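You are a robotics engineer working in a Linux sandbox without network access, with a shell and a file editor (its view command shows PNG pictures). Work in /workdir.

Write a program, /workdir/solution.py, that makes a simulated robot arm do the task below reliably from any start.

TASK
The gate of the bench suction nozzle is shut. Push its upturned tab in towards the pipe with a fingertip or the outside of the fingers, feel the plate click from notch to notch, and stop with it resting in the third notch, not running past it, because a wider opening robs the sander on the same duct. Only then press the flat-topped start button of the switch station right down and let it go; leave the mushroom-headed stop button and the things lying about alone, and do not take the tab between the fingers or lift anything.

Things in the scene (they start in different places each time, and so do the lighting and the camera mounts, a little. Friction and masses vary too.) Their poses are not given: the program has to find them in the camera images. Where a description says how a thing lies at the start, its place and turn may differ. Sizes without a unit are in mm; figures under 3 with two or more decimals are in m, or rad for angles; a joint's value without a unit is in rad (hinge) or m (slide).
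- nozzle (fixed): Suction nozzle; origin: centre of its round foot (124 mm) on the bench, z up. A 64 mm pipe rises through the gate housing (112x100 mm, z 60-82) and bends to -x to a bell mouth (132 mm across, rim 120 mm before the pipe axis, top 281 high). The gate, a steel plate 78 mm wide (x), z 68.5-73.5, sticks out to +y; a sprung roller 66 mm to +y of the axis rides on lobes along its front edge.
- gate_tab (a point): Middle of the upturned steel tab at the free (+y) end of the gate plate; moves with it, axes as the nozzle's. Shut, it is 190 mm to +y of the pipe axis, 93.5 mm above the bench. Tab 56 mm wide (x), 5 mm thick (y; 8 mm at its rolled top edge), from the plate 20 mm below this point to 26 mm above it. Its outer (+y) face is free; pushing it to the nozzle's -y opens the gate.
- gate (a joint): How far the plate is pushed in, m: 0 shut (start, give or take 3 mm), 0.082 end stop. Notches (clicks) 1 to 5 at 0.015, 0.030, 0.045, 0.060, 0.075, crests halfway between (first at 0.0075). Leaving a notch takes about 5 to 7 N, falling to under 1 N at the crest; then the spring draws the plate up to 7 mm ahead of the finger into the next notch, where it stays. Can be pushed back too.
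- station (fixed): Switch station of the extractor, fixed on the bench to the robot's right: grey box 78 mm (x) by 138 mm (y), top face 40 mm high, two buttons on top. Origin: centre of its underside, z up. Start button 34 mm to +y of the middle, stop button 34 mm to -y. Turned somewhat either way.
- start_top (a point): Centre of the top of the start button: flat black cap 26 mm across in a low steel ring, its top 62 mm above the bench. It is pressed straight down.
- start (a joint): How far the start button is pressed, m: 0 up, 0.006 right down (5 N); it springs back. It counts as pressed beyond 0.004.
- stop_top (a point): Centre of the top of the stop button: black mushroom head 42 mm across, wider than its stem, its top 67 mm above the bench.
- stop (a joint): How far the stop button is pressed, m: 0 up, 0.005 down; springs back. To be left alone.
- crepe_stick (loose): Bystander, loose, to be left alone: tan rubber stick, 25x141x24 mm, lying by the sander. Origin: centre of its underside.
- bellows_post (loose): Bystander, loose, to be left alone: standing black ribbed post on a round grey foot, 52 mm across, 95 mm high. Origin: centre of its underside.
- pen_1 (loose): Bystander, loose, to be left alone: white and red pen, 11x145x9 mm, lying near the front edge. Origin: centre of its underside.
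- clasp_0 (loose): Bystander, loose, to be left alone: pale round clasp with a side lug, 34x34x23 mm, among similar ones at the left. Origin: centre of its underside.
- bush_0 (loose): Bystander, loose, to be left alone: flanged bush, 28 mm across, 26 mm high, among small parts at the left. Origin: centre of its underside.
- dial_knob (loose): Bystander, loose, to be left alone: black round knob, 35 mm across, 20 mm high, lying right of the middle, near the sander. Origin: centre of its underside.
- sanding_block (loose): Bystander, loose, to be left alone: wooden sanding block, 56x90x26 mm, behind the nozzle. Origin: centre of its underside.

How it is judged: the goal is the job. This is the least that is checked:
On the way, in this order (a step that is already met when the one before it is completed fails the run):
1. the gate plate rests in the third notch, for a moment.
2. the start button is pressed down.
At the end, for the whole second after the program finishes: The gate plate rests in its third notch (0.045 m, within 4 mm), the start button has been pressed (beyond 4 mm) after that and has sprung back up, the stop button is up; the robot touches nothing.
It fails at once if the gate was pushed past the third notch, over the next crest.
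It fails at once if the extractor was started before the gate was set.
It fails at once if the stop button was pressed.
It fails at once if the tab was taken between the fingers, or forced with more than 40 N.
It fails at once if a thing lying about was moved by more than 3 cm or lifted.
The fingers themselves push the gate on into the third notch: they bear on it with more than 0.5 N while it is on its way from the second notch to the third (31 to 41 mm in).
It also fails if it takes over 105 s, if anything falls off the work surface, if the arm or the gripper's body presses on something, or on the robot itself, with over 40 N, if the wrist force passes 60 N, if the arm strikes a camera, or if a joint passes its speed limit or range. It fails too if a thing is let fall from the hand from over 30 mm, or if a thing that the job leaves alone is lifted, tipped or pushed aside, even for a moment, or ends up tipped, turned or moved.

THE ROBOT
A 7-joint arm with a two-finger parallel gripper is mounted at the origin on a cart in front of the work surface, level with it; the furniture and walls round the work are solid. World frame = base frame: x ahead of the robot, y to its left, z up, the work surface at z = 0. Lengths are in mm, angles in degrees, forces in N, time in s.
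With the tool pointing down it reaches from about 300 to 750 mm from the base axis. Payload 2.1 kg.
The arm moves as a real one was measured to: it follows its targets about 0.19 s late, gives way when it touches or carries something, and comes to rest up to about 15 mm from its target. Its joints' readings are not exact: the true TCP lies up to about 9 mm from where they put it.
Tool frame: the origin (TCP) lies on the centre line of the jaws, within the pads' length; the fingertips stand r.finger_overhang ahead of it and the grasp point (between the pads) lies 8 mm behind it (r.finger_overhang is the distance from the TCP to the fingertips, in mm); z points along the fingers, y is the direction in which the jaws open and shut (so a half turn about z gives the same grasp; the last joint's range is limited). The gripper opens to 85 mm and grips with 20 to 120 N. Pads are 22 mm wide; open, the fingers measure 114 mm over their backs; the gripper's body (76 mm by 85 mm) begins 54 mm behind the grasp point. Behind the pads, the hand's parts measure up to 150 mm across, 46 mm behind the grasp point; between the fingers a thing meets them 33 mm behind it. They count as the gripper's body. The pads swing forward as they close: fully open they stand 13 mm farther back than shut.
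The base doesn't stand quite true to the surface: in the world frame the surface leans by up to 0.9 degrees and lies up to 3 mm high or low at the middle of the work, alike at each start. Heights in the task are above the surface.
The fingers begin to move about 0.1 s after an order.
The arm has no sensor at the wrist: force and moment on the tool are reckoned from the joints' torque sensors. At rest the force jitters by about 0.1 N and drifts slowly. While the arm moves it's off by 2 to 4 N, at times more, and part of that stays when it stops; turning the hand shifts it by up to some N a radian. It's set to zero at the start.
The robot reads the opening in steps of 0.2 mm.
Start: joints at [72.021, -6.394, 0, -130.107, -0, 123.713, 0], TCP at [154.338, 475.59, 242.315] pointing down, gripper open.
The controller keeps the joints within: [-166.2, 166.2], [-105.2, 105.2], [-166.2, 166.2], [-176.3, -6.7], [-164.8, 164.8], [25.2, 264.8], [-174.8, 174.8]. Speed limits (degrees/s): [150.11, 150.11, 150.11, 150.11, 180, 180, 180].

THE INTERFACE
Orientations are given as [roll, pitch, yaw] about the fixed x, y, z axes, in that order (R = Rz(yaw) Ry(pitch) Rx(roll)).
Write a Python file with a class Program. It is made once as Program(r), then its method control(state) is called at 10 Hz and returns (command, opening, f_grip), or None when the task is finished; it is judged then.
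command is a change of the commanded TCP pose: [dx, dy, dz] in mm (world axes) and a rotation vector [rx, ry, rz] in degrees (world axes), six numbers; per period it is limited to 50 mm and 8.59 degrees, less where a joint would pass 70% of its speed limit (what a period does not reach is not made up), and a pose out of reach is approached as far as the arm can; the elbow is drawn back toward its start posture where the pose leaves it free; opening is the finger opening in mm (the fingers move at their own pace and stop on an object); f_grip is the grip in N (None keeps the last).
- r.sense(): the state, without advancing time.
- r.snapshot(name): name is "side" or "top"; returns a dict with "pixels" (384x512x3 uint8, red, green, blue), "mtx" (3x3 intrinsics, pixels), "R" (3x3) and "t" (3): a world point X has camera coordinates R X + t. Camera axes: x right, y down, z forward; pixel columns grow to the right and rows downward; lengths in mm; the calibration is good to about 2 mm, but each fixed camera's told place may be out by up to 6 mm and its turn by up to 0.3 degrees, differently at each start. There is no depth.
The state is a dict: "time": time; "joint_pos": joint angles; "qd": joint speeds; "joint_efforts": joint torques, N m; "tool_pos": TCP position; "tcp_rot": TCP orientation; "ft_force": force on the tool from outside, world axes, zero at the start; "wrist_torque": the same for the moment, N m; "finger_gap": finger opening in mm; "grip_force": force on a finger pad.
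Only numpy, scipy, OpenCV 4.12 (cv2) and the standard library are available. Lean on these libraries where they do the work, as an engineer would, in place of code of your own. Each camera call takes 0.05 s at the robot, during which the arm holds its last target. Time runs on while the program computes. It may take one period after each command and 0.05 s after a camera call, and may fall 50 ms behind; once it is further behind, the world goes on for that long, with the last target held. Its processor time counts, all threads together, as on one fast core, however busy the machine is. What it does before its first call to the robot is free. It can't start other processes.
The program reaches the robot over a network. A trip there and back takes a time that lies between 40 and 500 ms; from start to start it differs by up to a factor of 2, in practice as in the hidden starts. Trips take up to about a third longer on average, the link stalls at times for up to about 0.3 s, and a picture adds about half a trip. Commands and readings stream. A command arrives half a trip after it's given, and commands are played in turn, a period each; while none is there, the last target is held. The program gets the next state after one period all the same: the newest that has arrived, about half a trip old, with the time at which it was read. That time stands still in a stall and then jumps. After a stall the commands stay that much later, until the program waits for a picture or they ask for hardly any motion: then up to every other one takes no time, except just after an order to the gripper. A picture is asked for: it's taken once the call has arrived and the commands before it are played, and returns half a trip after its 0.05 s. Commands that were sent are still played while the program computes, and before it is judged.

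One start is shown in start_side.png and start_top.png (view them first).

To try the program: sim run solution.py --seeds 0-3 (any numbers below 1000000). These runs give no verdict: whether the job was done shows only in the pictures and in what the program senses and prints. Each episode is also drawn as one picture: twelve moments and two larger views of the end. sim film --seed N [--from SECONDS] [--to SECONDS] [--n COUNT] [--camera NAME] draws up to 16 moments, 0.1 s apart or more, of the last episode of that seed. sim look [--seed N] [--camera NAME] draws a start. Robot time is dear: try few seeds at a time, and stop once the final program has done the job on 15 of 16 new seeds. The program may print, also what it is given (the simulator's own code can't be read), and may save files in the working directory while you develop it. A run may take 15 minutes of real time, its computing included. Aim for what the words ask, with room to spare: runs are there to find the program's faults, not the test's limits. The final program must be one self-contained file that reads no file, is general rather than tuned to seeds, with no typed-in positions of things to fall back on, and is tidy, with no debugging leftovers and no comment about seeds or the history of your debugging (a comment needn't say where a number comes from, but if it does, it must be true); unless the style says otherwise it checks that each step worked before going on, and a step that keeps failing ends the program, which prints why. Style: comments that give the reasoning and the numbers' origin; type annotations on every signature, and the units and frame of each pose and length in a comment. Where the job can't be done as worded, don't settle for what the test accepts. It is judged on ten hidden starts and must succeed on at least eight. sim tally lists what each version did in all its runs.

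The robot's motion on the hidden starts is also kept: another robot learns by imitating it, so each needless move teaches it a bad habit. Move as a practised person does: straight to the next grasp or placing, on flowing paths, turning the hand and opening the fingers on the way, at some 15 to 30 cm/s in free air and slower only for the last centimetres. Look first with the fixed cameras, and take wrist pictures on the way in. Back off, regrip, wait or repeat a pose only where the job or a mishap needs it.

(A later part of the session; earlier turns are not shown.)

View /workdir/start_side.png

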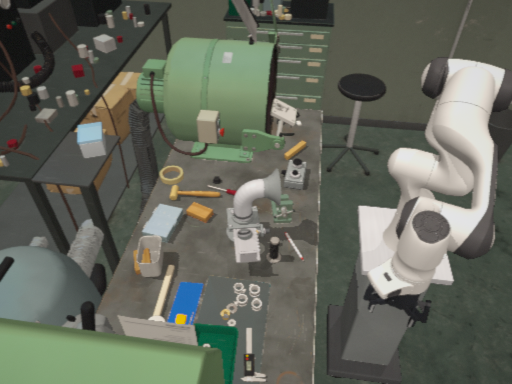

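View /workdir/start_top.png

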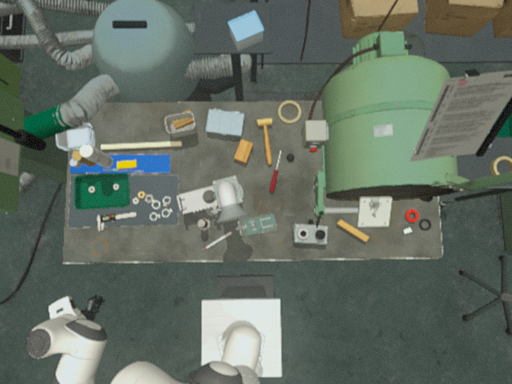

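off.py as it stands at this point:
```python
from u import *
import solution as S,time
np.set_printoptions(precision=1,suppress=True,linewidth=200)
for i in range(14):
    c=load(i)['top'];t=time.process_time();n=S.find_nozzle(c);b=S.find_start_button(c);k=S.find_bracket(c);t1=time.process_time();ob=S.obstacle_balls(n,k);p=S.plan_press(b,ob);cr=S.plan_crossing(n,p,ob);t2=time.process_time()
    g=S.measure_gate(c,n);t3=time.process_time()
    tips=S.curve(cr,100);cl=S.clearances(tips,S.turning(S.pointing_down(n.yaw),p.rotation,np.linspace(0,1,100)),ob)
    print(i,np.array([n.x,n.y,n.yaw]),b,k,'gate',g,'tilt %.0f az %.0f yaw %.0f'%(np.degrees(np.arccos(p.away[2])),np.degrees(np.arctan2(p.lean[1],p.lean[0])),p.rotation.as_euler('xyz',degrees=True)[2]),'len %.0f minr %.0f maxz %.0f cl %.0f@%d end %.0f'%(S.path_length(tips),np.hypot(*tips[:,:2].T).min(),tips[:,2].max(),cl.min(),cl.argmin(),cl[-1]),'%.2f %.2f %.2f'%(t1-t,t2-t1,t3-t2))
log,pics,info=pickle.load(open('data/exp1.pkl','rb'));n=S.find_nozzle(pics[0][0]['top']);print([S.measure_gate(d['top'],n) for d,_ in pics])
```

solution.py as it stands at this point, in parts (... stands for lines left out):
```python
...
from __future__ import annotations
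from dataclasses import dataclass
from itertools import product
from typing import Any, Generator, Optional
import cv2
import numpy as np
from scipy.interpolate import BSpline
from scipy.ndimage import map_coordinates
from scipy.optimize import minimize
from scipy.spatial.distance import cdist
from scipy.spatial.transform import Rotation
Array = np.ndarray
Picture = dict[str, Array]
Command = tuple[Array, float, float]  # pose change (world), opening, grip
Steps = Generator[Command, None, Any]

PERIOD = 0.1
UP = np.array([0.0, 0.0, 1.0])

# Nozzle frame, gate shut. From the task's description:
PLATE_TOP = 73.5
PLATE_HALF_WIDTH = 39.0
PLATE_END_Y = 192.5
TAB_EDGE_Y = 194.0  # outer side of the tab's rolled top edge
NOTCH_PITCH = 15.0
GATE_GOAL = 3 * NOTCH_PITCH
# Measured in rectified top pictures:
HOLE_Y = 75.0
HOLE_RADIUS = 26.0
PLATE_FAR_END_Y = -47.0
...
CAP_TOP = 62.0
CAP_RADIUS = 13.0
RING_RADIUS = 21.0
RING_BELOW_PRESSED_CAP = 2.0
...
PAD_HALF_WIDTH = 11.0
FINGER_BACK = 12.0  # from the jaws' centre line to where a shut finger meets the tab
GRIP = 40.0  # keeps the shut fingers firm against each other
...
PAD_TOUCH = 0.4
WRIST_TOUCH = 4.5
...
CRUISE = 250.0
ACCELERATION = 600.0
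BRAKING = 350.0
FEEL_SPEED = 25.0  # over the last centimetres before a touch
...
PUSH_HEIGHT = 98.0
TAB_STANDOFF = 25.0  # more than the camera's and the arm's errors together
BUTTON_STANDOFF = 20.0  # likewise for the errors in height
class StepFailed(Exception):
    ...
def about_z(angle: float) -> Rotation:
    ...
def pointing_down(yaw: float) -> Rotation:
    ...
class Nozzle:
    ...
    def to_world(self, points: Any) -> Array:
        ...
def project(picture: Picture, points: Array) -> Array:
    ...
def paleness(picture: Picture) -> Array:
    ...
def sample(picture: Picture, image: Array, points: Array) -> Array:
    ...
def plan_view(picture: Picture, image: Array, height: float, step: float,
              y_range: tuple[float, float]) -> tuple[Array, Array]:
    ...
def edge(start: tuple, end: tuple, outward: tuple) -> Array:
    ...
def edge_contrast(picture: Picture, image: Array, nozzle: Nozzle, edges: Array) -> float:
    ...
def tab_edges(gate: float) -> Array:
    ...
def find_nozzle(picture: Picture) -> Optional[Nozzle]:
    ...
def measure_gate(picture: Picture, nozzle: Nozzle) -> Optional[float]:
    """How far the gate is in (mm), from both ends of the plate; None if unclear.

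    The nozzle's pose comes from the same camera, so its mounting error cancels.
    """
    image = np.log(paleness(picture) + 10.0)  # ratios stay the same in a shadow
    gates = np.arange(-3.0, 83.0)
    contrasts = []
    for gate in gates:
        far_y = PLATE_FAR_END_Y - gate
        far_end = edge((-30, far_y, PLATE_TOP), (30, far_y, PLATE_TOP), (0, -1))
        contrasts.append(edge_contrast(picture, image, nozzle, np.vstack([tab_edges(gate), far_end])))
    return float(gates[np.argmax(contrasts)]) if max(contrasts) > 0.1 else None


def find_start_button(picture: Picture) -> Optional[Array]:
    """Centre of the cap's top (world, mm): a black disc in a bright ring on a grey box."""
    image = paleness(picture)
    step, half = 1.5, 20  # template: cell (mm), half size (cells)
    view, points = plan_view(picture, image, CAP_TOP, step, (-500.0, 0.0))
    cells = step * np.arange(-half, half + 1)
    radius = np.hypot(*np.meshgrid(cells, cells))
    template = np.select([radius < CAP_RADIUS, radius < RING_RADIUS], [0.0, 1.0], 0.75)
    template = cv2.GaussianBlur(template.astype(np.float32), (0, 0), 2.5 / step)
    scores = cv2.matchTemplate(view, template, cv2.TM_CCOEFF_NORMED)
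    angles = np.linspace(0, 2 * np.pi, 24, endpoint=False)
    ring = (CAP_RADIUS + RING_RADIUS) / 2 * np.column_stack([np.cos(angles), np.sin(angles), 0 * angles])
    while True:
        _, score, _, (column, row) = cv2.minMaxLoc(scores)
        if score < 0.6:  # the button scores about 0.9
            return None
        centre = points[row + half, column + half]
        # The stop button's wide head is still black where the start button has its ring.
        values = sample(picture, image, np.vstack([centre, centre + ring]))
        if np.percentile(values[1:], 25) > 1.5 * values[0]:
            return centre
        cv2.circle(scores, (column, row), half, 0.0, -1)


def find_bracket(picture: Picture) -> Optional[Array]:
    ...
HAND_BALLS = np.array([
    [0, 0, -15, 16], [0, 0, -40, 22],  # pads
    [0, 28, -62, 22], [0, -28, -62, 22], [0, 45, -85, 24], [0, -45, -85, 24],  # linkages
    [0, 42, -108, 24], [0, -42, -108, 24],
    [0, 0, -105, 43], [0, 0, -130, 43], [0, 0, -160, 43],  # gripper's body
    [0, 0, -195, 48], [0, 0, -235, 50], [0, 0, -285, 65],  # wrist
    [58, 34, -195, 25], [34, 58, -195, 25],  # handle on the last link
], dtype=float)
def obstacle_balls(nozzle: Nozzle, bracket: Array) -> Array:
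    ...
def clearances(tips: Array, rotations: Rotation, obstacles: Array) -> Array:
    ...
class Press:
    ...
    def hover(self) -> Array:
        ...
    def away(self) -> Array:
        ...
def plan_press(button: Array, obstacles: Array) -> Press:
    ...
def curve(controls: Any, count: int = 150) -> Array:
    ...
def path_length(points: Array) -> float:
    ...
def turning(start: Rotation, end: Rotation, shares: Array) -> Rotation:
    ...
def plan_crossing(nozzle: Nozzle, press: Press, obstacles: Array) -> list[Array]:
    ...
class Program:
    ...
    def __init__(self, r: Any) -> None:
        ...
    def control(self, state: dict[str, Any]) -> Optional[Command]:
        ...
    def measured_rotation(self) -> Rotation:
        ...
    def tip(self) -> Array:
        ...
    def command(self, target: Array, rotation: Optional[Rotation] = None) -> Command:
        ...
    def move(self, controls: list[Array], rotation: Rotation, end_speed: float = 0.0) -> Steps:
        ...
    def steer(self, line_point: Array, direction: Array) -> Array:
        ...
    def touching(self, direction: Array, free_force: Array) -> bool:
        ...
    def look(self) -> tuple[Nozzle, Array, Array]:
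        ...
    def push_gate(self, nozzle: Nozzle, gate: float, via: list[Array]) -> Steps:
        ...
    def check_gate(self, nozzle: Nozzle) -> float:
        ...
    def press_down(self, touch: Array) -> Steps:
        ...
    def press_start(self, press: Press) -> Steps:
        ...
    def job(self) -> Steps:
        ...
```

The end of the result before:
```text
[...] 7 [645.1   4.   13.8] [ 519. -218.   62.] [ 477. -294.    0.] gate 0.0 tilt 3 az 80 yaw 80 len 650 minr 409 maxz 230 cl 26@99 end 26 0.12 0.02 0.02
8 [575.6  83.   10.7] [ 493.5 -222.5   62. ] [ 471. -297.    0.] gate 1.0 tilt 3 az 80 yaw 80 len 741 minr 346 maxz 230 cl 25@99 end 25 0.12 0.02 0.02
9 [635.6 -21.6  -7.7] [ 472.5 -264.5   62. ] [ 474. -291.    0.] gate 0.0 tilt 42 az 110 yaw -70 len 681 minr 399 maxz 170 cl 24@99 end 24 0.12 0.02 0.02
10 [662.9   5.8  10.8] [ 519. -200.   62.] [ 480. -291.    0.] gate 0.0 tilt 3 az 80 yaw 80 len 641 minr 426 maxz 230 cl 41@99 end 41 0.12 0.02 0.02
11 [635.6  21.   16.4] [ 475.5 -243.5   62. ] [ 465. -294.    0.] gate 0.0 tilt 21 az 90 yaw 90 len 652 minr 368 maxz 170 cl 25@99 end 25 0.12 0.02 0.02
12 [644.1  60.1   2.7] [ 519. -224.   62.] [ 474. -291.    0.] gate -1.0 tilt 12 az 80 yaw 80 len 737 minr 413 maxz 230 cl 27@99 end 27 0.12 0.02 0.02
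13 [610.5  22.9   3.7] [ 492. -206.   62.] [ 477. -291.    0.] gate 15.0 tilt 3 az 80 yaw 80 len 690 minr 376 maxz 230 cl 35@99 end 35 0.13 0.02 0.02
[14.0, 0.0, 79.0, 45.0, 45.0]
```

```bash
cd /workdir; python3 - <<'E'
s=open('solution.py').read()
a=s.index("    contrasts = []\n");b=s.index("def find_start_button")
s=s[:a]+'''    contrasts = []
    for gate in gates:
        contrast = edge_contrast(picture, image, nozzle, tab_edges(gate))
        far_y = PLATE_FAR_END_Y - gate
        if far_y < -FOOT_RADIUS - 8:  # nearer in, the pale foot would pass for the far end
            far_end = edge((-30, far_y, PLATE_TOP), (30, far_y, PLATE_TOP), (0, -1))
            contrast += edge_contrast(picture, image, nozzle, far_end)
        contrasts.append(contrast)
    return float(gates[np.argmax(contrasts)]) if max(contrasts) > 0.15 else None


'''+s[b:]
s=s.replace("PLATE_TOP = 73.5\n","FOOT_RADIUS = 62.0\nPLATE_TOP = 73.5\n")
open('solution.py','w').write(s)
E
OMP_NUM_THREADS=1 python3 off.py | grep -o 'gate [^ ]*\|^\[.*' | xargs
cat > mkdev.sh <<'E'
cat solution.py - > dev.py <<'F'

import pickle, time as _t
_P=Program
class _R:
    def __init__(s,r,log): s.r=r;s.finger_overhang=r.finger_overhang;s.pics=log
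    def snapshot(s,n): p=s.r.snapshot(n);s.pics.append(p);return p
class Program(_P):
    def __init__(s,r):
        s.pics=[];s.log=[];s.info={};super().__init__(_R(r,s.pics))
    def look(s):
        o=super().look();s.info['look']=((o[0].x,o[0].y,o[0].yaw),o[1],o[2]);return o
    def push_gate(s,*a):
        o=yield from super().push_gate(*a);s.info['felt']=o;return o
    def press_down(s,t):
        s.info['touch']=t;o=yield from super().press_down(t);s.info.setdefault('travel',[]).append(round(float(o),1));return o
    def check_gate(s,n):
        o=super().check_gate(n);s.info.setdefault('gate',[]).append(measure_gate(s.pics[-1],n));return o
    def control(s,st):
        o=super().control(st);g=s.steps;names=[]
        while g is not None and g.gi_frame is not None: names.append(g.gi_code.co_name);g=g.gi_yieldfrom
        s.log.append(('/'.join(dict.fromkeys(names[1:])),st,s.target.copy(),s.rotation.as_quat()))
        if o is None: pickle.dump((s.log,s.pics,s.info),open('/workdir/runs/%d.pkl'%(_t.time()*1000),'wb'))
        return o
F
E
cat > summ.py <<'E'
import pickle,numpy as np,sys,glob
import solution as S
from scipy.spatial.transform import Rotation as Ro
np.set_printoptions(precision=1,suppress=True,linewidth=220,floatmode='fixed')
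n=int(sys.argv[1]);verb=len(sys.argv)>2
for f in sorted(glob.glob('runs/*.pkl'))[-n:][:1 if verb else n]:
    log,pics,info=pickle.load(open(f,'rb'));(x,y,yaw),b,k=info['look'];N=S.about_z(yaw);ob=S.obstacle_balls(S.Nozzle(x,y,yaw),k)
    ph=np.array([l[0] for l in log]);t=np.array([l[1]['time'] for l in log]);R=Ro.from_euler('xyz',[l[1]['tcp_rot'] for l in log],degrees=True)
    tip=np.array([l[1]['tool_pos'] for l in log])+R.apply([0,0,11.]);tg=np.array([l[2] for l in log]);g=np.array([l[1]['grip_force'] for l in log]);F=np.array([l[1]['ft_force'] for l in log]);q=np.array([l[1]['joint_pos'] for l in log]);qd=np.array([l[1]['qd'] for l in log])
    tn=N.inv().apply(tip-[x,y,0]);cn=N.inv().apply(tg-[x,y,0]);cl=S.clearances(tip,R,ob);er=(R*Ro.from_quat([l[3] for l in log]).inv()).magnitude()*57.3
    pr=np.char.startswith(ph,'press');i0=np.argmax(g>.4);push=(g>.4)&~pr;pc=(g>.4)&pr;last=np.where(push)[0][-1]
    print(f[-10:],'noz',np.array([x,y,yaw]),'btn',b[:2],'touch',tn[i0],'maxin %.1f'%(tn[i0,1]-tn[i0:last+1,1].min()),'maxlead3 %.1f'%(tn[i0,1]-45-cn[i0:last+1,1].min()),'g %.1f/%.1f'%(g[push].max(),g[push&(tn[i0,1]-tn[:,1]>44)].max(initial=0)),'gate',info.get('gate'),'travel',info.get('travel'))
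    if pc.any():
        j=np.argmax(pc);print('     press err',tip[j]-info['touch'],'slide',(tip[pc]-tip[j])[np.argmin(tip[pc,2])],'tilt %.0f'%np.degrees(np.arccos(-R[j].as_matrix()[2,2])),'roterr %.1f'%er[j],'gmax %.1f'%g[pc].max(),'clear %.0f'%cl.min(),'q',q[j].round(),'qdmax',abs(qd).max(0).round(),'T %.1f'%t[-1])
    if verb:
        for i in range(len(log)): print(ph[i],'%.2f'%t[i],*( (tg[i]-info['touch'],tip[i]-info['touch']) if pr[i] else (cn[i],tn[i])),F[i],'%.1f'%g[i],q[i].round().astype(int))
E
mkdir -p runs; sh mkdev.sh; sim run dev.py --seeds 9; python3 summ.py 1 v
```

```text
gate -1.0 gate -1.0 gate 0.0 gate -1.0 gate -1.0 gate -1.0 gate -1.0 gate -1.0 gate -1.0 gate -1.0 gate -1.0 gate -1.0 gate -1.0 gate -1.0 [-1.0, 0.0, 79.0, 45.0, 45.0]
seed 9: ran (17.4 s, 0.07 s of it while the program computed)
  peaks (forces smoothed over 0.04 s; joint_speed as a share of its limit): {'wrist_N': 15.91, 'joint_speed': 0.37}
  printed:
    Done: the gate rests in its third notch and the start button was pressed.
seed 9 drawn, picture: /workdir/pics/film_16_9.png
1 run
342595.pkl noz [662.9   5.8  10.8] btn [ 519.0 -200.0] touch [  1.1 199.3  96.7] maxin 45.6 maxlead3 10.0 g 3.3/2.4 gate [45.0] travel [6.8]
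     press err [-1.0  1.4 -1.8] slide [ 0.1  0.1 -6.0] tilt 3 roterr 1.1 gmax 7.1 clear 36 q [ -10.0   19.0  -11.0 -125.0    1.0  144.0 -100.0] qdmax [20.0 45.0 20.0 37.0 13.0 19.0 66.0] T 15.9
push_gate/move 0.00 [-409.0  554.6  229.7] [-411.7  556.5  230.2] [0.0 0.0 0.0] 0.0 [  72   -6    0 -130    0  124    0]
push_gate/move 0.42 [-402.0  549.7  228.4] [-411.6  556.5  230.2] [-0.1 -0.1  0.0] 0.0 [  72   -6    0 -130    0  124    0]
push_gate/move 0.53 [-390.0  541.2  226.1] [-411.6  556.5  230.2] [-0.1 -0.1  0.1] 0.0 [  72   -6    0 -130    0  124    0]
push_gate/move 0.63 [-373.1  529.4  222.8] [-411.6  556.5  230.2] [-0.3  0.0 -0.2] 0.0 [  72   -6    0 -130    0  124    0]
push_gate/move 0.72 [-353.1  515.3  218.7] [-411.1  556.1  230.1] [-0.9 -0.4 -0.0] 0.0 [  72   -6    0 -130    0  124    0]
push_gate/move 0.82 [-333.0  501.3  214.5] [-407.9  553.5  229.4] [-1.7  0.3 -0.5] 0.0 [  72   -6    0 -130    0  124    0]
push_gate/move 0.93 [-312.9  487.2  210.2] [-401.1  548.1  228.0] [-1.7  0.8 -0.8] 0.0 [  71   -6   -1 -130    0  124   -1]
push_gate/move 1.02 [-292.8  473.2  205.6] [-390.0  539.5  226.1] [-1.7  0.2 -1.8] 0.0 [  71   -6   -2 -131    0  124   -2]
push_gate/move 1.12 [-272.8  459.2  201.0] [-370.9  525.8  223.1] [-1.7  0.0 -1.2] 0.0 [  69   -6   -3 -131    0  124   -3]
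push_gate/move 1.23 [-252.7  445.2  196.1] [-350.0  511.0  219.5] [-1.2  1.0 -0.7] 0.0 [  68   -6   -5 -131    0  125   -4]
push_gate/move 1.29 [-232.8  431.2  191.1] [-335.8  500.7  216.7] [-0.2 -0.2 -0.3] 0.0 [  67   -6   -6 -131    0  125   -4]
push_gate/move 1.43 [-212.8  417.2  185.9] [-307.1  479.1  209.9] [-0.9 -0.5 -0.7] 0.0 [  64   -5   -7 -131    0  126   -4]
push_gate/move 1.53 [-192.9  403.3  180.4] [-288.1  463.4  204.2] [-0.4 -1.3 -1.5] 0.0 [  63   -4   -8 -131    0  127   -4]
push_gate/move 1.63 [-173.1  389.3  174.7] [-269.4  447.8  198.8] [-0.7 -0.8 -1.8] 0.0 [  61   -3   -9 -131    0  128   -3]
push_gate/move 1.73 [-153.3  375.3  168.7] [-250.4  432.8  193.9] [-1.6 -0.9 -3.1] 0.0 [  59   -2  -10 -130    0  128   -2]
push_gate/move 1.82 [-133.7  361.3  162.5] [-232.6  419.3  189.8] [-0.8 -1.6 -0.3] 0.0 [  58    0  -11 -129    0  129    0]
push_gate/move 1.93 [-114.3  347.2  155.9] [-213.1  404.8  185.1] [-1.3 -0.8  0.1] 0.0 [  56    1  -12 -128    0  129    2]
push_gate/move 2.02 [-95.0 333.0 149.0] [-194.6  391.3  180.1] [-1.4 -0.8 -0.9] 0.0 [  55    3  -13 -127    0  130    4]
push_gate/move 2.13 [-76.0 318.7 141.6] [-174.6  376.9  174.3] [-0.7 -1.8 -0.7] 0.0 [  53    5  -14 -125    1  130    6]
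push_gate/move 2.23 [-57.4 304.0 133.8] [-155.9  363.3  168.6] [-1.0 -1.2 -0.1] 0.0 [  51    7  -14 -123    2  130    7]
push_gate/move 2.33 [-39.8 289.1 125.6] [-138.6  350.6  163.0] [-1.1 -0.3 -1.0] 0.0 [  50   10  -15 -121    3  130    8]
push_gate/move 2.42 [-25.1 275.3 117.9] [-119.8  336.6  156.5] [-2.4 -1.4 -1.1] 0.0 [  48   12  -15 -119    4  130    9]
push_gate/move 2.53 [-13.8 262.8 111.1] [-99.6 321.5 149.1] [-1.8 -1.6 -0.6] 0.0 [  46   15  -15 -116    5  130   10]
push_gate/move 2.62 [ -6.2 251.7 105.5] [-84.2 309.7 143.0] [-1.8 -0.9 -1.0] 0.0 [  44   17  -15 -114    5  130   10]
push_gate/move 2.73 [ -1.9 242.2 101.5] [-64.3 293.9 134.5] [-1.8 -1.0 -0.1] 0.0 [  42   20  -15 -111    6  130   10]
push_gate/move 2.83 [ -0.3 235.2  99.1] [-45.9 277.6 125.6] [-1.4 -0.9 -0.4] 0.0 [  40   23  -15 -109    7  130   10]
push_gate/move 2.88 [ -0.0 231.0  98.0] [-38.3 270.2 121.4] [-1.2 -0.6 -0.1] 0.0 [  39   24  -15 -107    7  130    9]
push_gate 3.03 [  0.8 228.8  97.3] [-20.6 250.9 109.6] [-1.6 -1.1 -0.7] 0.0 [  36   27  -15 -104    7  130    8]
push_gate 3.12 [  1.6 226.5  96.6] [-13.7 241.3 103.7] [-1.0 -0.7 -1.6] 0.0 [  35   29  -14 -103    7  130    7]
push_gate 3.22 [  2.3 224.1  96.4] [ -9.5 233.9  99.5] [-1.5 -0.8 -1.3] 0.0 [  34   29  -14 -102    7  130    7]
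push_gate 3.33 [  3.0 221.6  96.6] [ -7.1 227.8  96.7] [-2.0 -1.9 -2.1] 0.0 [  33   30  -13 -102    7  130    6]
push_gate 3.43 [  3.8 219.1  96.8] [ -6.2 225.4  96.2] [-1.7 -2.1 -1.4] 0.0 [  32   30  -13 -102    7  130    6]
push_gate 3.53 [  4.4 216.6  97.0] [ -5.6 224.5  96.3] [-0.9 -1.2 -0.9] 0.0 [  31   30  -12 -102    7  130    6]
push_gate 3.62 [  5.0 214.1  97.2] [ -5.1 224.0  96.3] [-1.1 -0.6 -0.8] 0.0 [  31   30  -12 -102    7  130    6]
push_gate 3.73 [  5.6 211.6  97.4] [ -4.5 222.7  96.3] [-1.6 -1.6 -1.1] 0.0 [  30   30  -12 -102    7  130    6]
push_gate 3.83 [  6.0 209.1  97.6] [ -3.8 221.0  96.4] [-1.2 -2.0 -1.9] 0.0 [  30   30  -11 -102    7  130    5]
push_gate 3.93 [  6.4 206.6  97.8] [ -3.0 218.6  96.6] [-1.5 -1.4 -1.2] 0.0 [  29   30  -11 -101    7  130    5]
push_gate 4.03 [  6.7 204.1  97.9] [ -2.2 216.2  96.8] [-1.4  0.9 -1.3] 0.0 [  29   30  -10 -101    7  130    5]
push_gate 4.13 [  6.8 201.6  98.0] [ -1.4 213.4  96.9] [-1.2 -0.2 -2.5] 0.0 [  28   30  -10 -101    7  130    5]
push_gate 4.22 [  6.9 199.1  98.2] [ -0.8 211.2  97.0] [-2.4 -0.6 -1.1] 0.0 [  27   30  -10 -101    7  130    5]
push_gate 4.31 [  7.0 196.6  98.3] [ -0.4 209.2  97.1] [-2.1 -0.5 -0.4] 0.0 [  27   30   -9 -101    6  130    5]
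push_gate 4.42 [  6.9 194.1  98.4] [  0.2 206.3  97.0] [-2.7  0.4 -0.7] 0.0 [  26   30   -9 -101    6  130    5]
push_gate 4.51 [  6.9 191.6  98.5] [  0.5 204.3  97.0] [-2.3 -0.6 -0.7] 0.0 [  26   30   -9 -101    6  130    5]
push_gate 4.63 [  6.8 189.1  98.6] [  0.9 201.2  96.8] [-1.9 -1.5 -0.2] 0.0 [  25   30   -8 -101    6  130    5]
push_gate 4.72 [  6.8 187.7  98.6] [  1.1 199.3  96.7] [-2.5  0.6  0.1] 2.2 [  25   30   -8 -101    6  130    5]
push_gate 4.79 [  6.8 186.3  98.6] [  1.2 199.5  96.6] [-2.6 -0.4  0.5] 0.7 [  25   30   -8 -101    5  130    5]
push_gate 4.92 [  6.8 184.9  98.6] [  1.3 199.4  96.6] [-3.9  0.8  1.7] 1.3 [  24   30   -7 -101    5  130    5]
push_gate 5.03 [  6.8 183.5  98.6] [  1.4 199.3  96.5] [-4.7  1.3  2.5] 1.8 [  24   30   -7 -101    5  130    4]
push_gate 5.12 [  6.8 182.1  98.6] [  1.5 199.3  96.4] [-5.1  2.0  2.5] 2.0 [  24   30   -7 -101    5  130    4]
push_gate 5.22 [  6.8 180.7  98.6] [  1.5 199.3  96.4] [-5.6  2.4  2.7] 2.2 [  23   30   -7 -101    5  130    4]
push_gate 5.30 [  6.8 179.3  98.6] [  1.6 199.3  96.3] [-6.0  2.6  3.0] 2.4 [  23   30   -6 -101    5  130    4]
push_gate 5.42 [  6.8 177.9  98.6] [  1.6 199.3  96.4] [-6.0  3.1  2.9] 2.7 [  23   30   -6 -101    5  130    4]
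push_gate 5.52 [  6.8 176.5  98.6] [  1.6 199.2  96.4] [-6.3  3.1  2.7] 2.9 [  23   30   -6 -101    5  130    4]
push_gate 5.62 [  6.8 175.1  98.6] [  1.6 199.2  96.4] [-6.8  3.9  2.9] 3.2 [  22   30   -5 -101    5  130    4]
push_gate 5.72 [  6.8 173.7  98.6] [  1.6 199.1  96.4] [-6.5  4.1  2.7] 3.3 [  22   30   -5 -101    5  130    4]
push_gate 5.83 [  6.8 172.3  98.6] [  1.6 198.2  96.4] [-8.1  3.1  2.8] 2.9 [  22   30   -5 -101    5  130    4]
push_gate 5.93 [  6.8 170.9  98.6] [  2.0 195.2  96.3] [-5.9  2.1 -0.6] 1.6 [  21   30   -5 -101    5  130    4]
push_gate 6.03 [  6.8 169.5  98.6] [  2.7 188.0  96.3] [-1.9  0.2 -0.2] 0.0 [  21   30   -5 -101    4  130    4]
push_gate 6.12 [  6.8 168.1  98.6] [  3.2 182.2  96.3] [-5.6  1.5  1.5] 2.1 [  20   30   -5 -101    4  130    4]
push_gate 6.22 [  6.8 166.7  98.6] [  3.3 181.2  96.2] [-4.9  1.5  0.6] 1.7 [  20   30   -5 -101    4  130    4]
push_gate 6.33 [  6.8 165.3  98.6] [  3.3 181.2  96.1] [-4.7  1.3  0.5] 1.6 [  20   30   -4 -101    4  130    4]
push_gate 6.43 [  6.8 163.9  98.6] [  3.3 181.0  96.1] [-4.5  1.5  0.7] 1.7 [  20   30   -4 -101    4  130    4]
push_gate 6.53 [  6.8 163.2  98.6] [  3.4 179.9  96.1] [-4.1  1.0  0.3] 1.3 [  20   30   -4 -101    4  130    4]
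push_gate 6.63 [  6.8 162.5  98.6] [  3.6 176.6  96.0] [-1.9  0.0 -0.7] 0.2 [  19   30   -4 -101    3  130    4]
push_gate 6.71 [  6.8 161.8  98.6] [  4.0 172.5  96.0] [-2.0 -1.2 -2.0] 0.0 [  19   30   -4 -101    3  130    4]
push_gate 6.83 [  6.8 161.1  98.6] [  4.2 169.0  96.0] [-3.7  2.6  0.4] 2.5 [  19   30   -4 -101    3  130    3]
push_gate 6.91 [  6.8 160.4  98.6] [  4.1 169.5  95.9] [-2.6  0.1 -1.6] 1.1 [  19   30   -4 -101    3  130    3]
push_gate 7.03 [  6.8 159.7  98.6] [  4.1 169.5  95.9] [-3.2  0.3 -1.1] 1.3 [  18   30   -4 -101    3  130    3]
push_gate 7.12 [  6.8 159.0  98.6] [  4.1 169.5  95.9] [-3.1  0.2 -1.0] 1.2 [  18   30   -4 -101    3  130    3]
push_gate 7.22 [  6.8 158.3  98.6] [  4.1 169.5  95.8] [-2.9  0.5 -0.4] 1.4 [  18   30   -3 -101    3  130    3]
push_gate 7.32 [  6.8 157.6  98.6] [  4.1 169.5  95.8] [-3.0  1.0 -0.2] 1.4 [  18   30   -3 -101    3  130    3]
push_gate 7.43 [  6.8 156.9  98.6] [  4.1 169.4  95.8] [-3.2  1.1  0.6] 1.6 [  18   30   -3 -101    3  130    3]
push_gate 7.53 [  6.8 156.2  98.6] [  4.1 169.4  95.7] [-3.5  1.4  1.0] 1.7 [  18   30   -3 -101    3  130    3]
push_gate 7.62 [  6.8 155.5  98.6] [  4.1 169.4  95.7] [-3.6  1.6  1.0] 1.8 [  18   30   -3 -101    3  130    3]
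push_gate 7.73 [  6.8 154.8  98.6] [  4.1 169.4  95.8] [-3.5  1.8  1.2] 2.0 [  18   30   -3 -101    3  130    3]
push_gate 7.83 [  6.8 154.1  98.6] [  4.1 169.4  95.8] [-3.7  2.0  1.0] 2.1 [  17   30   -3 -101    3  130    3]
push_gate 7.90 [  6.8 153.4  98.6] [  4.1 169.4  95.8] [-3.9  2.3  0.9] 2.2 [  17   30   -3 -101    3  130    3]
push_gate 8.03 [  6.8 152.7  98.6] [  4.1 169.3  95.8] [-4.1  2.3  0.9] 2.3 [  17   30   -3 -101    3  130    3]
push_gate 8.13 [  6.8 152.0  98.6] [  4.1 169.3  95.8] [-4.3  2.6  0.8] 2.5 [  17   30   -2 -101    3  130    3]
push_gate 8.22 [  6.8 151.3  98.6] [  4.1 169.3  95.8] [-4.7  2.9  1.0] 2.6 [  17   30   -2 -101    3  130    3]
push_gate 8.33 [  6.8 150.6  98.6] [  4.1 169.3  95.8] [-4.9  3.0  1.0] 2.7 [  17   30   -2 -101    3  130    3]
push_gate 8.43 [  6.8 149.9  98.6] [  4.1 169.3  95.8] [-5.2  3.3  0.9] 2.8 [  17   30   -2 -101    3  130    3]
push_gate 8.51 [  6.8 149.2  98.6] [  4.1 169.3  95.8] [-5.3  3.4  0.9] 2.9 [  17   30   -2 -101    3  130    3]
push_gate 8.63 [  6.8 148.5  98.6] [  4.1 169.3  95.8] [-5.6  4.0  1.0] 3.1 [  17   30   -2 -101    3  130    3]
push_gate 8.72 [  6.8 147.8  98.6] [  4.1 169.2  95.8] [-5.5  4.3  1.0] 3.2 [  17   30   -2 -101    3  130    3]
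push_gate 8.82 [  6.8 147.1  98.6] [  4.1 169.2  95.8] [-5.6  4.5  1.1] 3.3 [  16   30   -2 -101    3  130    3]
push_gate 8.93 [  6.8 146.4  98.6] [  4.2 169.0  95.8] [-5.5  4.3  1.0] 3.2 [  16   30   -2 -101    3  130    3]
push_gate 8.98 [  6.8 145.7  98.6] [  4.2 168.6  95.8] [-5.6  3.8  0.9] 3.0 [  16   30   -2 -101    3  130    3]
push_gate 9.11 [  6.8 145.0  98.6] [  4.4 166.0  95.8] [-5.8  1.6  1.5] 1.8 [  16   30   -2 -101    3  130    3]
push_gate 9.22 [  6.8 144.3  98.6] [  4.7 160.5  95.8] [-2.0 -1.3  0.4] 0.0 [  16   30   -2 -101    2  130    3]
move 9.28 [  6.2 147.7  99.4] [  4.9 155.7  95.8] [-1.9 -1.2 -1.6] 0.0 [  15   30   -2 -101    2  130    3]
move 9.43 [  4.0 155.3 101.8] [  5.0 153.7  95.8] [-3.7  3.5 -1.0] 2.4 [  15   30   -2 -101    2  130    3]
move 9.53 [ -2.6 166.6 108.1] [  5.0 154.4  95.7] [-1.9  1.4 -1.2] 1.6 [  15   30   -1 -101    2  130    3]
move 9.63 [-15.9 176.7 119.9] [  5.0 154.4  95.7] [-2.1  1.4 -1.0] 1.8 [  15   30   -1 -101    2  130    3]
move 9.73 [-34.3 182.2 135.2] [  5.0 154.6  95.7] [-2.0  0.1 -0.8] 1.1 [  15   30   -1 -101    2  130    3]
move 9.83 [-53.6 183.2 150.5] [  4.9 155.0  95.7] [-1.7 -2.0 -0.5] 0.0 [  15   30   -1 -101    2  130    3]
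move 9.93 [-73.3 181.2 165.4] [  4.9 157.4  96.5] [-1.0 -2.3 -2.0] 0.0 [  15   30   -1 -101    1  130    3]
move 10.02 [-93.1 176.9 179.6] [  2.9 163.9  99.7] [-0.7 -2.4 -2.8] 0.0 [  15   29   -1 -102    1  130    3]
move 10.12 [-113.0  170.6  192.8] [ -4.6 174.7 108.6] [-0.4 -1.6 -1.7] 0.0 [  16   27    0 -103    1  130    3]
move 10.23 [-133.0  162.2  204.6] [-17.4 184.0 123.7] [-0.9 -0.8 -1.7] 0.0 [  16   24    0 -106    1  130    3]
move 10.32 [-152.9  151.2  214.4] [-32.1 187.8 139.5] [ 0.1 -0.7 -2.1] 0.0 [  17   20    0 -110    1  130    2]
move 10.43 [-172.1  137.6  221.8] [-51.2 186.9 157.4] [-0.9 -1.0 -1.0] 0.0 [  17   16    1 -113    0  129    0]
move 10.53 [-189.9  121.2  226.7] [-71.8 183.1 174.3] [-0.5 -1.0 -0.9] 0.0 [  16   11    1 -117    0  128   -3]
move 10.62 [-205.6  102.3  229.2] [-93.0 177.2 189.1] [-0.9 -1.5 -1.9] 0.0 [  16    7    1 -121    0  127   -6]
move 10.72 [-218.6   81.3  230.0] [-112.4  169.4  200.5] [-1.6 -0.9 -1.1] 0.0 [  16    3    1 -124    0  126  -10]
move 10.82 [-228.5   58.7  230.0] [-134.9  156.8  211.4] [-0.5 -0.5 -0.4] 0.0 [  15   -2    0 -128    0  125  -15]
move 10.91 [-234.4   34.7  229.2] [-151.5  144.7  217.8] [-0.2 -1.5 -0.8] 0.0 [  15   -5   -1 -130    0  125  -20]
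move 11.03 [-236.1   10.2  226.5] [-174.9  122.7  224.3] [-0.5 -1.4 -1.4] 0.0 [  14   -9   -2 -134   -1  124  -27]
move 11.13 [-234.1  -13.8  221.2] [-191.6  102.4  226.9] [-2.1 -0.2 -1.0] 0.0 [  13  -12   -4 -137   -2  124  -33]
move 11.22 [-229.6  -36.9  213.4] [-203.7   84.1  227.7] [-0.6 -1.0 -1.1] 0.0 [  12  -14   -5 -139   -3  124  -38]
move 11.33 [-223.6  -58.8  203.7] [-217.6   57.0  227.6] [-1.1 -0.2 -0.8] 0.0 [  11  -16   -7 -141   -4  124  -46]
move 11.43 [-216.7  -79.7  192.5] [-225.7   35.3  226.8] [-0.6 -0.8 -1.0] 0.0 [  10  -17   -9 -142   -5  124  -52]
move 11.53 [-209.4  -99.8  180.0] [-231.9   11.9  225.1] [-1.2 -0.7 -0.6] 0.0 [   9  -17  -11 -142   -6  124  -59]
move 11.63 [-202.1 -119.0  166.2] [-235.9  -11.5  221.2] [-0.5 -0.4 -0.7] 0.0 [   8  -16  -13 -142   -6  125  -65]
move 11.72 [-195.1 -137.0  151.0] [-235.8  -28.7  216.1] [-0.9 -1.4 -0.7] 0.0 [   7  -15  -15 -141   -6  126  -70]
move 11.83 [-189.2 -152.0  135.6] [-231.7  -52.8  206.3] [-0.7  0.3 -1.0] 0.0 [   6  -13  -16 -140   -6  128  -77]
move 11.88 [-184.8 -163.3  121.3] [-229.1  -63.4  201.2] [-1.1 -0.4  0.3] 0.0 [   5  -11  -17 -140   -6  129  -79]
move 12.03 [-182.0 -171.2  108.3] [-219.5  -93.9  183.0] [-1.3 -0.2 -0.5] 0.0 [   4   -6  -18 -137   -6  131  -86]
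move 12.12 [-180.5 -176.0   97.5] [-213.4 -109.3  171.4] [-1.1  0.8  0.0] 0.0 [   3   -3  -18 -135   -5  133  -89]
move 12.12 [-180.0 -178.5   89.5] [-213.4 -109.3  171.4] [-1.1  0.8  0.0] 0.0 [   3   -3  -18 -135   -5  133  -89]
move 12.32 [-179.9 -179.4   85.3] [-199.9 -143.8  139.1] [ 0.1 -0.5 -1.0] 0.0 [   0    5  -18 -131   -2  136  -96]
move 12.43 [-179.9 -179.9   82.6] [-195.6 -158.0  122.3] [-0.1 -1.7 -0.4] 0.0 [  -1    9  -18 -130   -1  138  -98]
press_start/press_down 12.52 [ 0.7 -0.7 17.5] [-15.7  11.3  47.9] [ 0.4 -1.2 -1.4] 0.0 [  -2   11  -18 -129    0  139  -99]
press_start/press_down 12.97 [ 1.4 -1.0 15.0] [-8.3  2.1 18.0] [-0.5 -1.1 -0.0] 0.0 [  -5   16  -15 -127    1  142 -100]
press_start/press_down 13.07 [ 2.2 -1.2 12.5] [-7.6  1.9 18.5] [-0.4 -0.7 -0.3] 0.0 [  -5   16  -15 -127    1  142 -100]
press_start/press_down 13.17 [ 2.9 -1.4 10.0] [-7.1  1.8 18.8] [-0.4 -1.2 -0.6] 0.0 [  -5   16  -15 -127    1  142 -100]
press_start/press_down 13.27 [ 3.6 -1.7  7.5] [-6.8  2.1 18.6] [-0.7 -1.5 -1.0] 0.0 [  -6   16  -15 -127    1  142 -100]
press_start/press_down 13.33 [ 4.3 -1.9  5.0] [-6.6  2.2 18.0] [-1.0 -0.9 -0.6] 0.0 [  -6   16  -15 -127    1  142 -100]
press_start/press_down 13.47 [ 5.0 -2.2  2.5] [-6.2  2.2 15.5] [-0.8 -0.7 -1.0] 0.0 [  -6   17  -14 -126    1  142 -100]
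press_start/press_down 13.53 [ 5.8 -2.4  0.7] [-5.9  2.1 13.9] [-0.7 -0.7 -0.5] 0.0 [  -7   17  -14 -126    1  142 -100]
press_start/press_down 13.62 [ 6.4 -2.7 -1.1] [-5.4  2.0 11.5] [-0.9  0.0 -1.2] 0.0 [  -7   17  -13 -126    1  143 -100]
press_start/press_down 13.78 [ 6.9 -2.9 -2.9] [-4.3  1.8  7.4] [-0.5 -0.8 -0.9] 0.0 [  -8   18  -13 -126    1  143 -100]
press_start/press_down 13.87 [ 7.4 -3.1 -4.7] [-3.6  1.7  5.1] [-0.1 -0.3 -0.8] 0.0 [  -8   18  -12 -126    1  143 -100]
press_start/press_down 13.96 [ 7.7 -3.3 -6.5] [-3.0  1.5  3.2] [-0.3 -0.8 -0.8] 0.0 [  -9   18  -12 -126    1  143 -100]
press_start/press_down 14.04 [ 8.0 -3.5 -8.3] [-2.4  1.4  1.8] [-0.4 -0.4 -0.8] 0.0 [  -9   19  -12 -126    1  144 -100]
press_start/press_down 14.14 [  8.2  -3.6 -10.1] [-1.7  1.4  0.3] [-0.3 -0.1 -0.2] 0.0 [  -9   19  -11 -126    1  144 -100]
press_start/press_down 14.28 [  8.2  -3.6 -11.9] [-1.0  1.4 -1.8] [-0.6  0.1  0.4] 0.8 [ -10   19  -11 -125    1  144 -100]
press_start/press_down 14.36 [  8.2  -3.6 -13.7] [-1.0  1.4 -2.6] [-0.8  0.0  0.5] 1.0 [ -10   19  -10 -125    1  144 -100]
press_start/press_down 14.43 [  8.2  -3.6 -15.5] [-1.0  1.4 -3.0] [-0.7 -0.7  1.4] 1.2 [ -10   19  -10 -125    1  144 -100]
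press_start/press_down 14.57 [  8.2  -3.6 -17.3] [-1.0  1.4 -4.0] [-1.2 -0.0  2.3] 1.5 [ -11   19  -10 -125    1  144 -100]
press_start/press_down 14.68 [  8.2  -3.6 -19.1] [-1.0  1.4 -5.1] [-1.6 -0.8  3.0] 1.7 [ -11   20  -10 -125    1  144 -100]
press_start/press_down 14.78 [  8.2  -3.6 -20.9] [-1.0  1.4 -6.2] [-2.3 -0.2  4.1] 2.0 [ -11   20   -9 -125    1  144 -100]
press_start/press_down 14.83 [  8.2  -3.6 -22.7] [-1.1  1.4 -6.8] [-2.9 -0.0  4.4] 2.2 [ -11   20   -9 -125    1  144 -100]
press_start/move 14.93 [  7.7  -3.4 -20.1] [-1.0  1.4 -7.5] [-4.3  0.9  9.0] 4.8 [ -12   20   -9 -125    1  144 -100]
press_start/move 15.05 [  6.2  -2.7 -12.2] [-1.0  1.4 -7.6] [-5.5  1.5 10.6] 5.1 [ -12   20   -9 -125    1  144 -100]
press_start/move 15.17 [ 4.0 -1.7  1.1] [-1.0  1.4 -7.7] [-5.7  1.8 12.7] 6.2 [ -12   20   -8 -125    1  144 -100]
press_start/move 15.28 [ 2.0 -0.6 15.0] [-1.0  1.4 -7.7] [-6.4  2.1 14.3] 7.1 [ -13   20   -8 -125    1  144 -100]
press_start/move 15.38 [ 0.8  0.2 25.9] [-0.9  1.4 -7.7] [-6.9  2.3 13.4] 6.7 [ -13   20   -8 -125    1  144 -100]
press_start/move 15.46 [ 0.3  0.7 33.7] [-0.8  1.4 -7.5] [-6.5  2.2  9.9] 4.9 [ -13   20   -8 -125    0  144 -100]
press_start/move 15.57 [ 0.2  0.9 38.4] [-0.6  1.3 -7.1] [-3.9  1.2  3.8] 2.3 [ -13   20   -8 -125    0  144 -100]
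press_start/move 15.67 [ 0.2  1.0 40.0] [ 0.9  0.9 -3.9] [-2.1  0.8  0.9] 1.3 [ -13   19   -7 -125    0  144 -100]
press_start 15.77 [ 0.2  1.0 40.0] [3.7 0.4 3.5] [-0.6  0.2 -1.4] 0.0 [ -13   19   -7 -125    0  144 -100]
 15.86 [-179.5 -178.9  102.5] [-174.6 -180.2   74.6] [-0.2  1.0 -1.4] 0.0 [ -13   18   -7 -125    0  144 -100]
```

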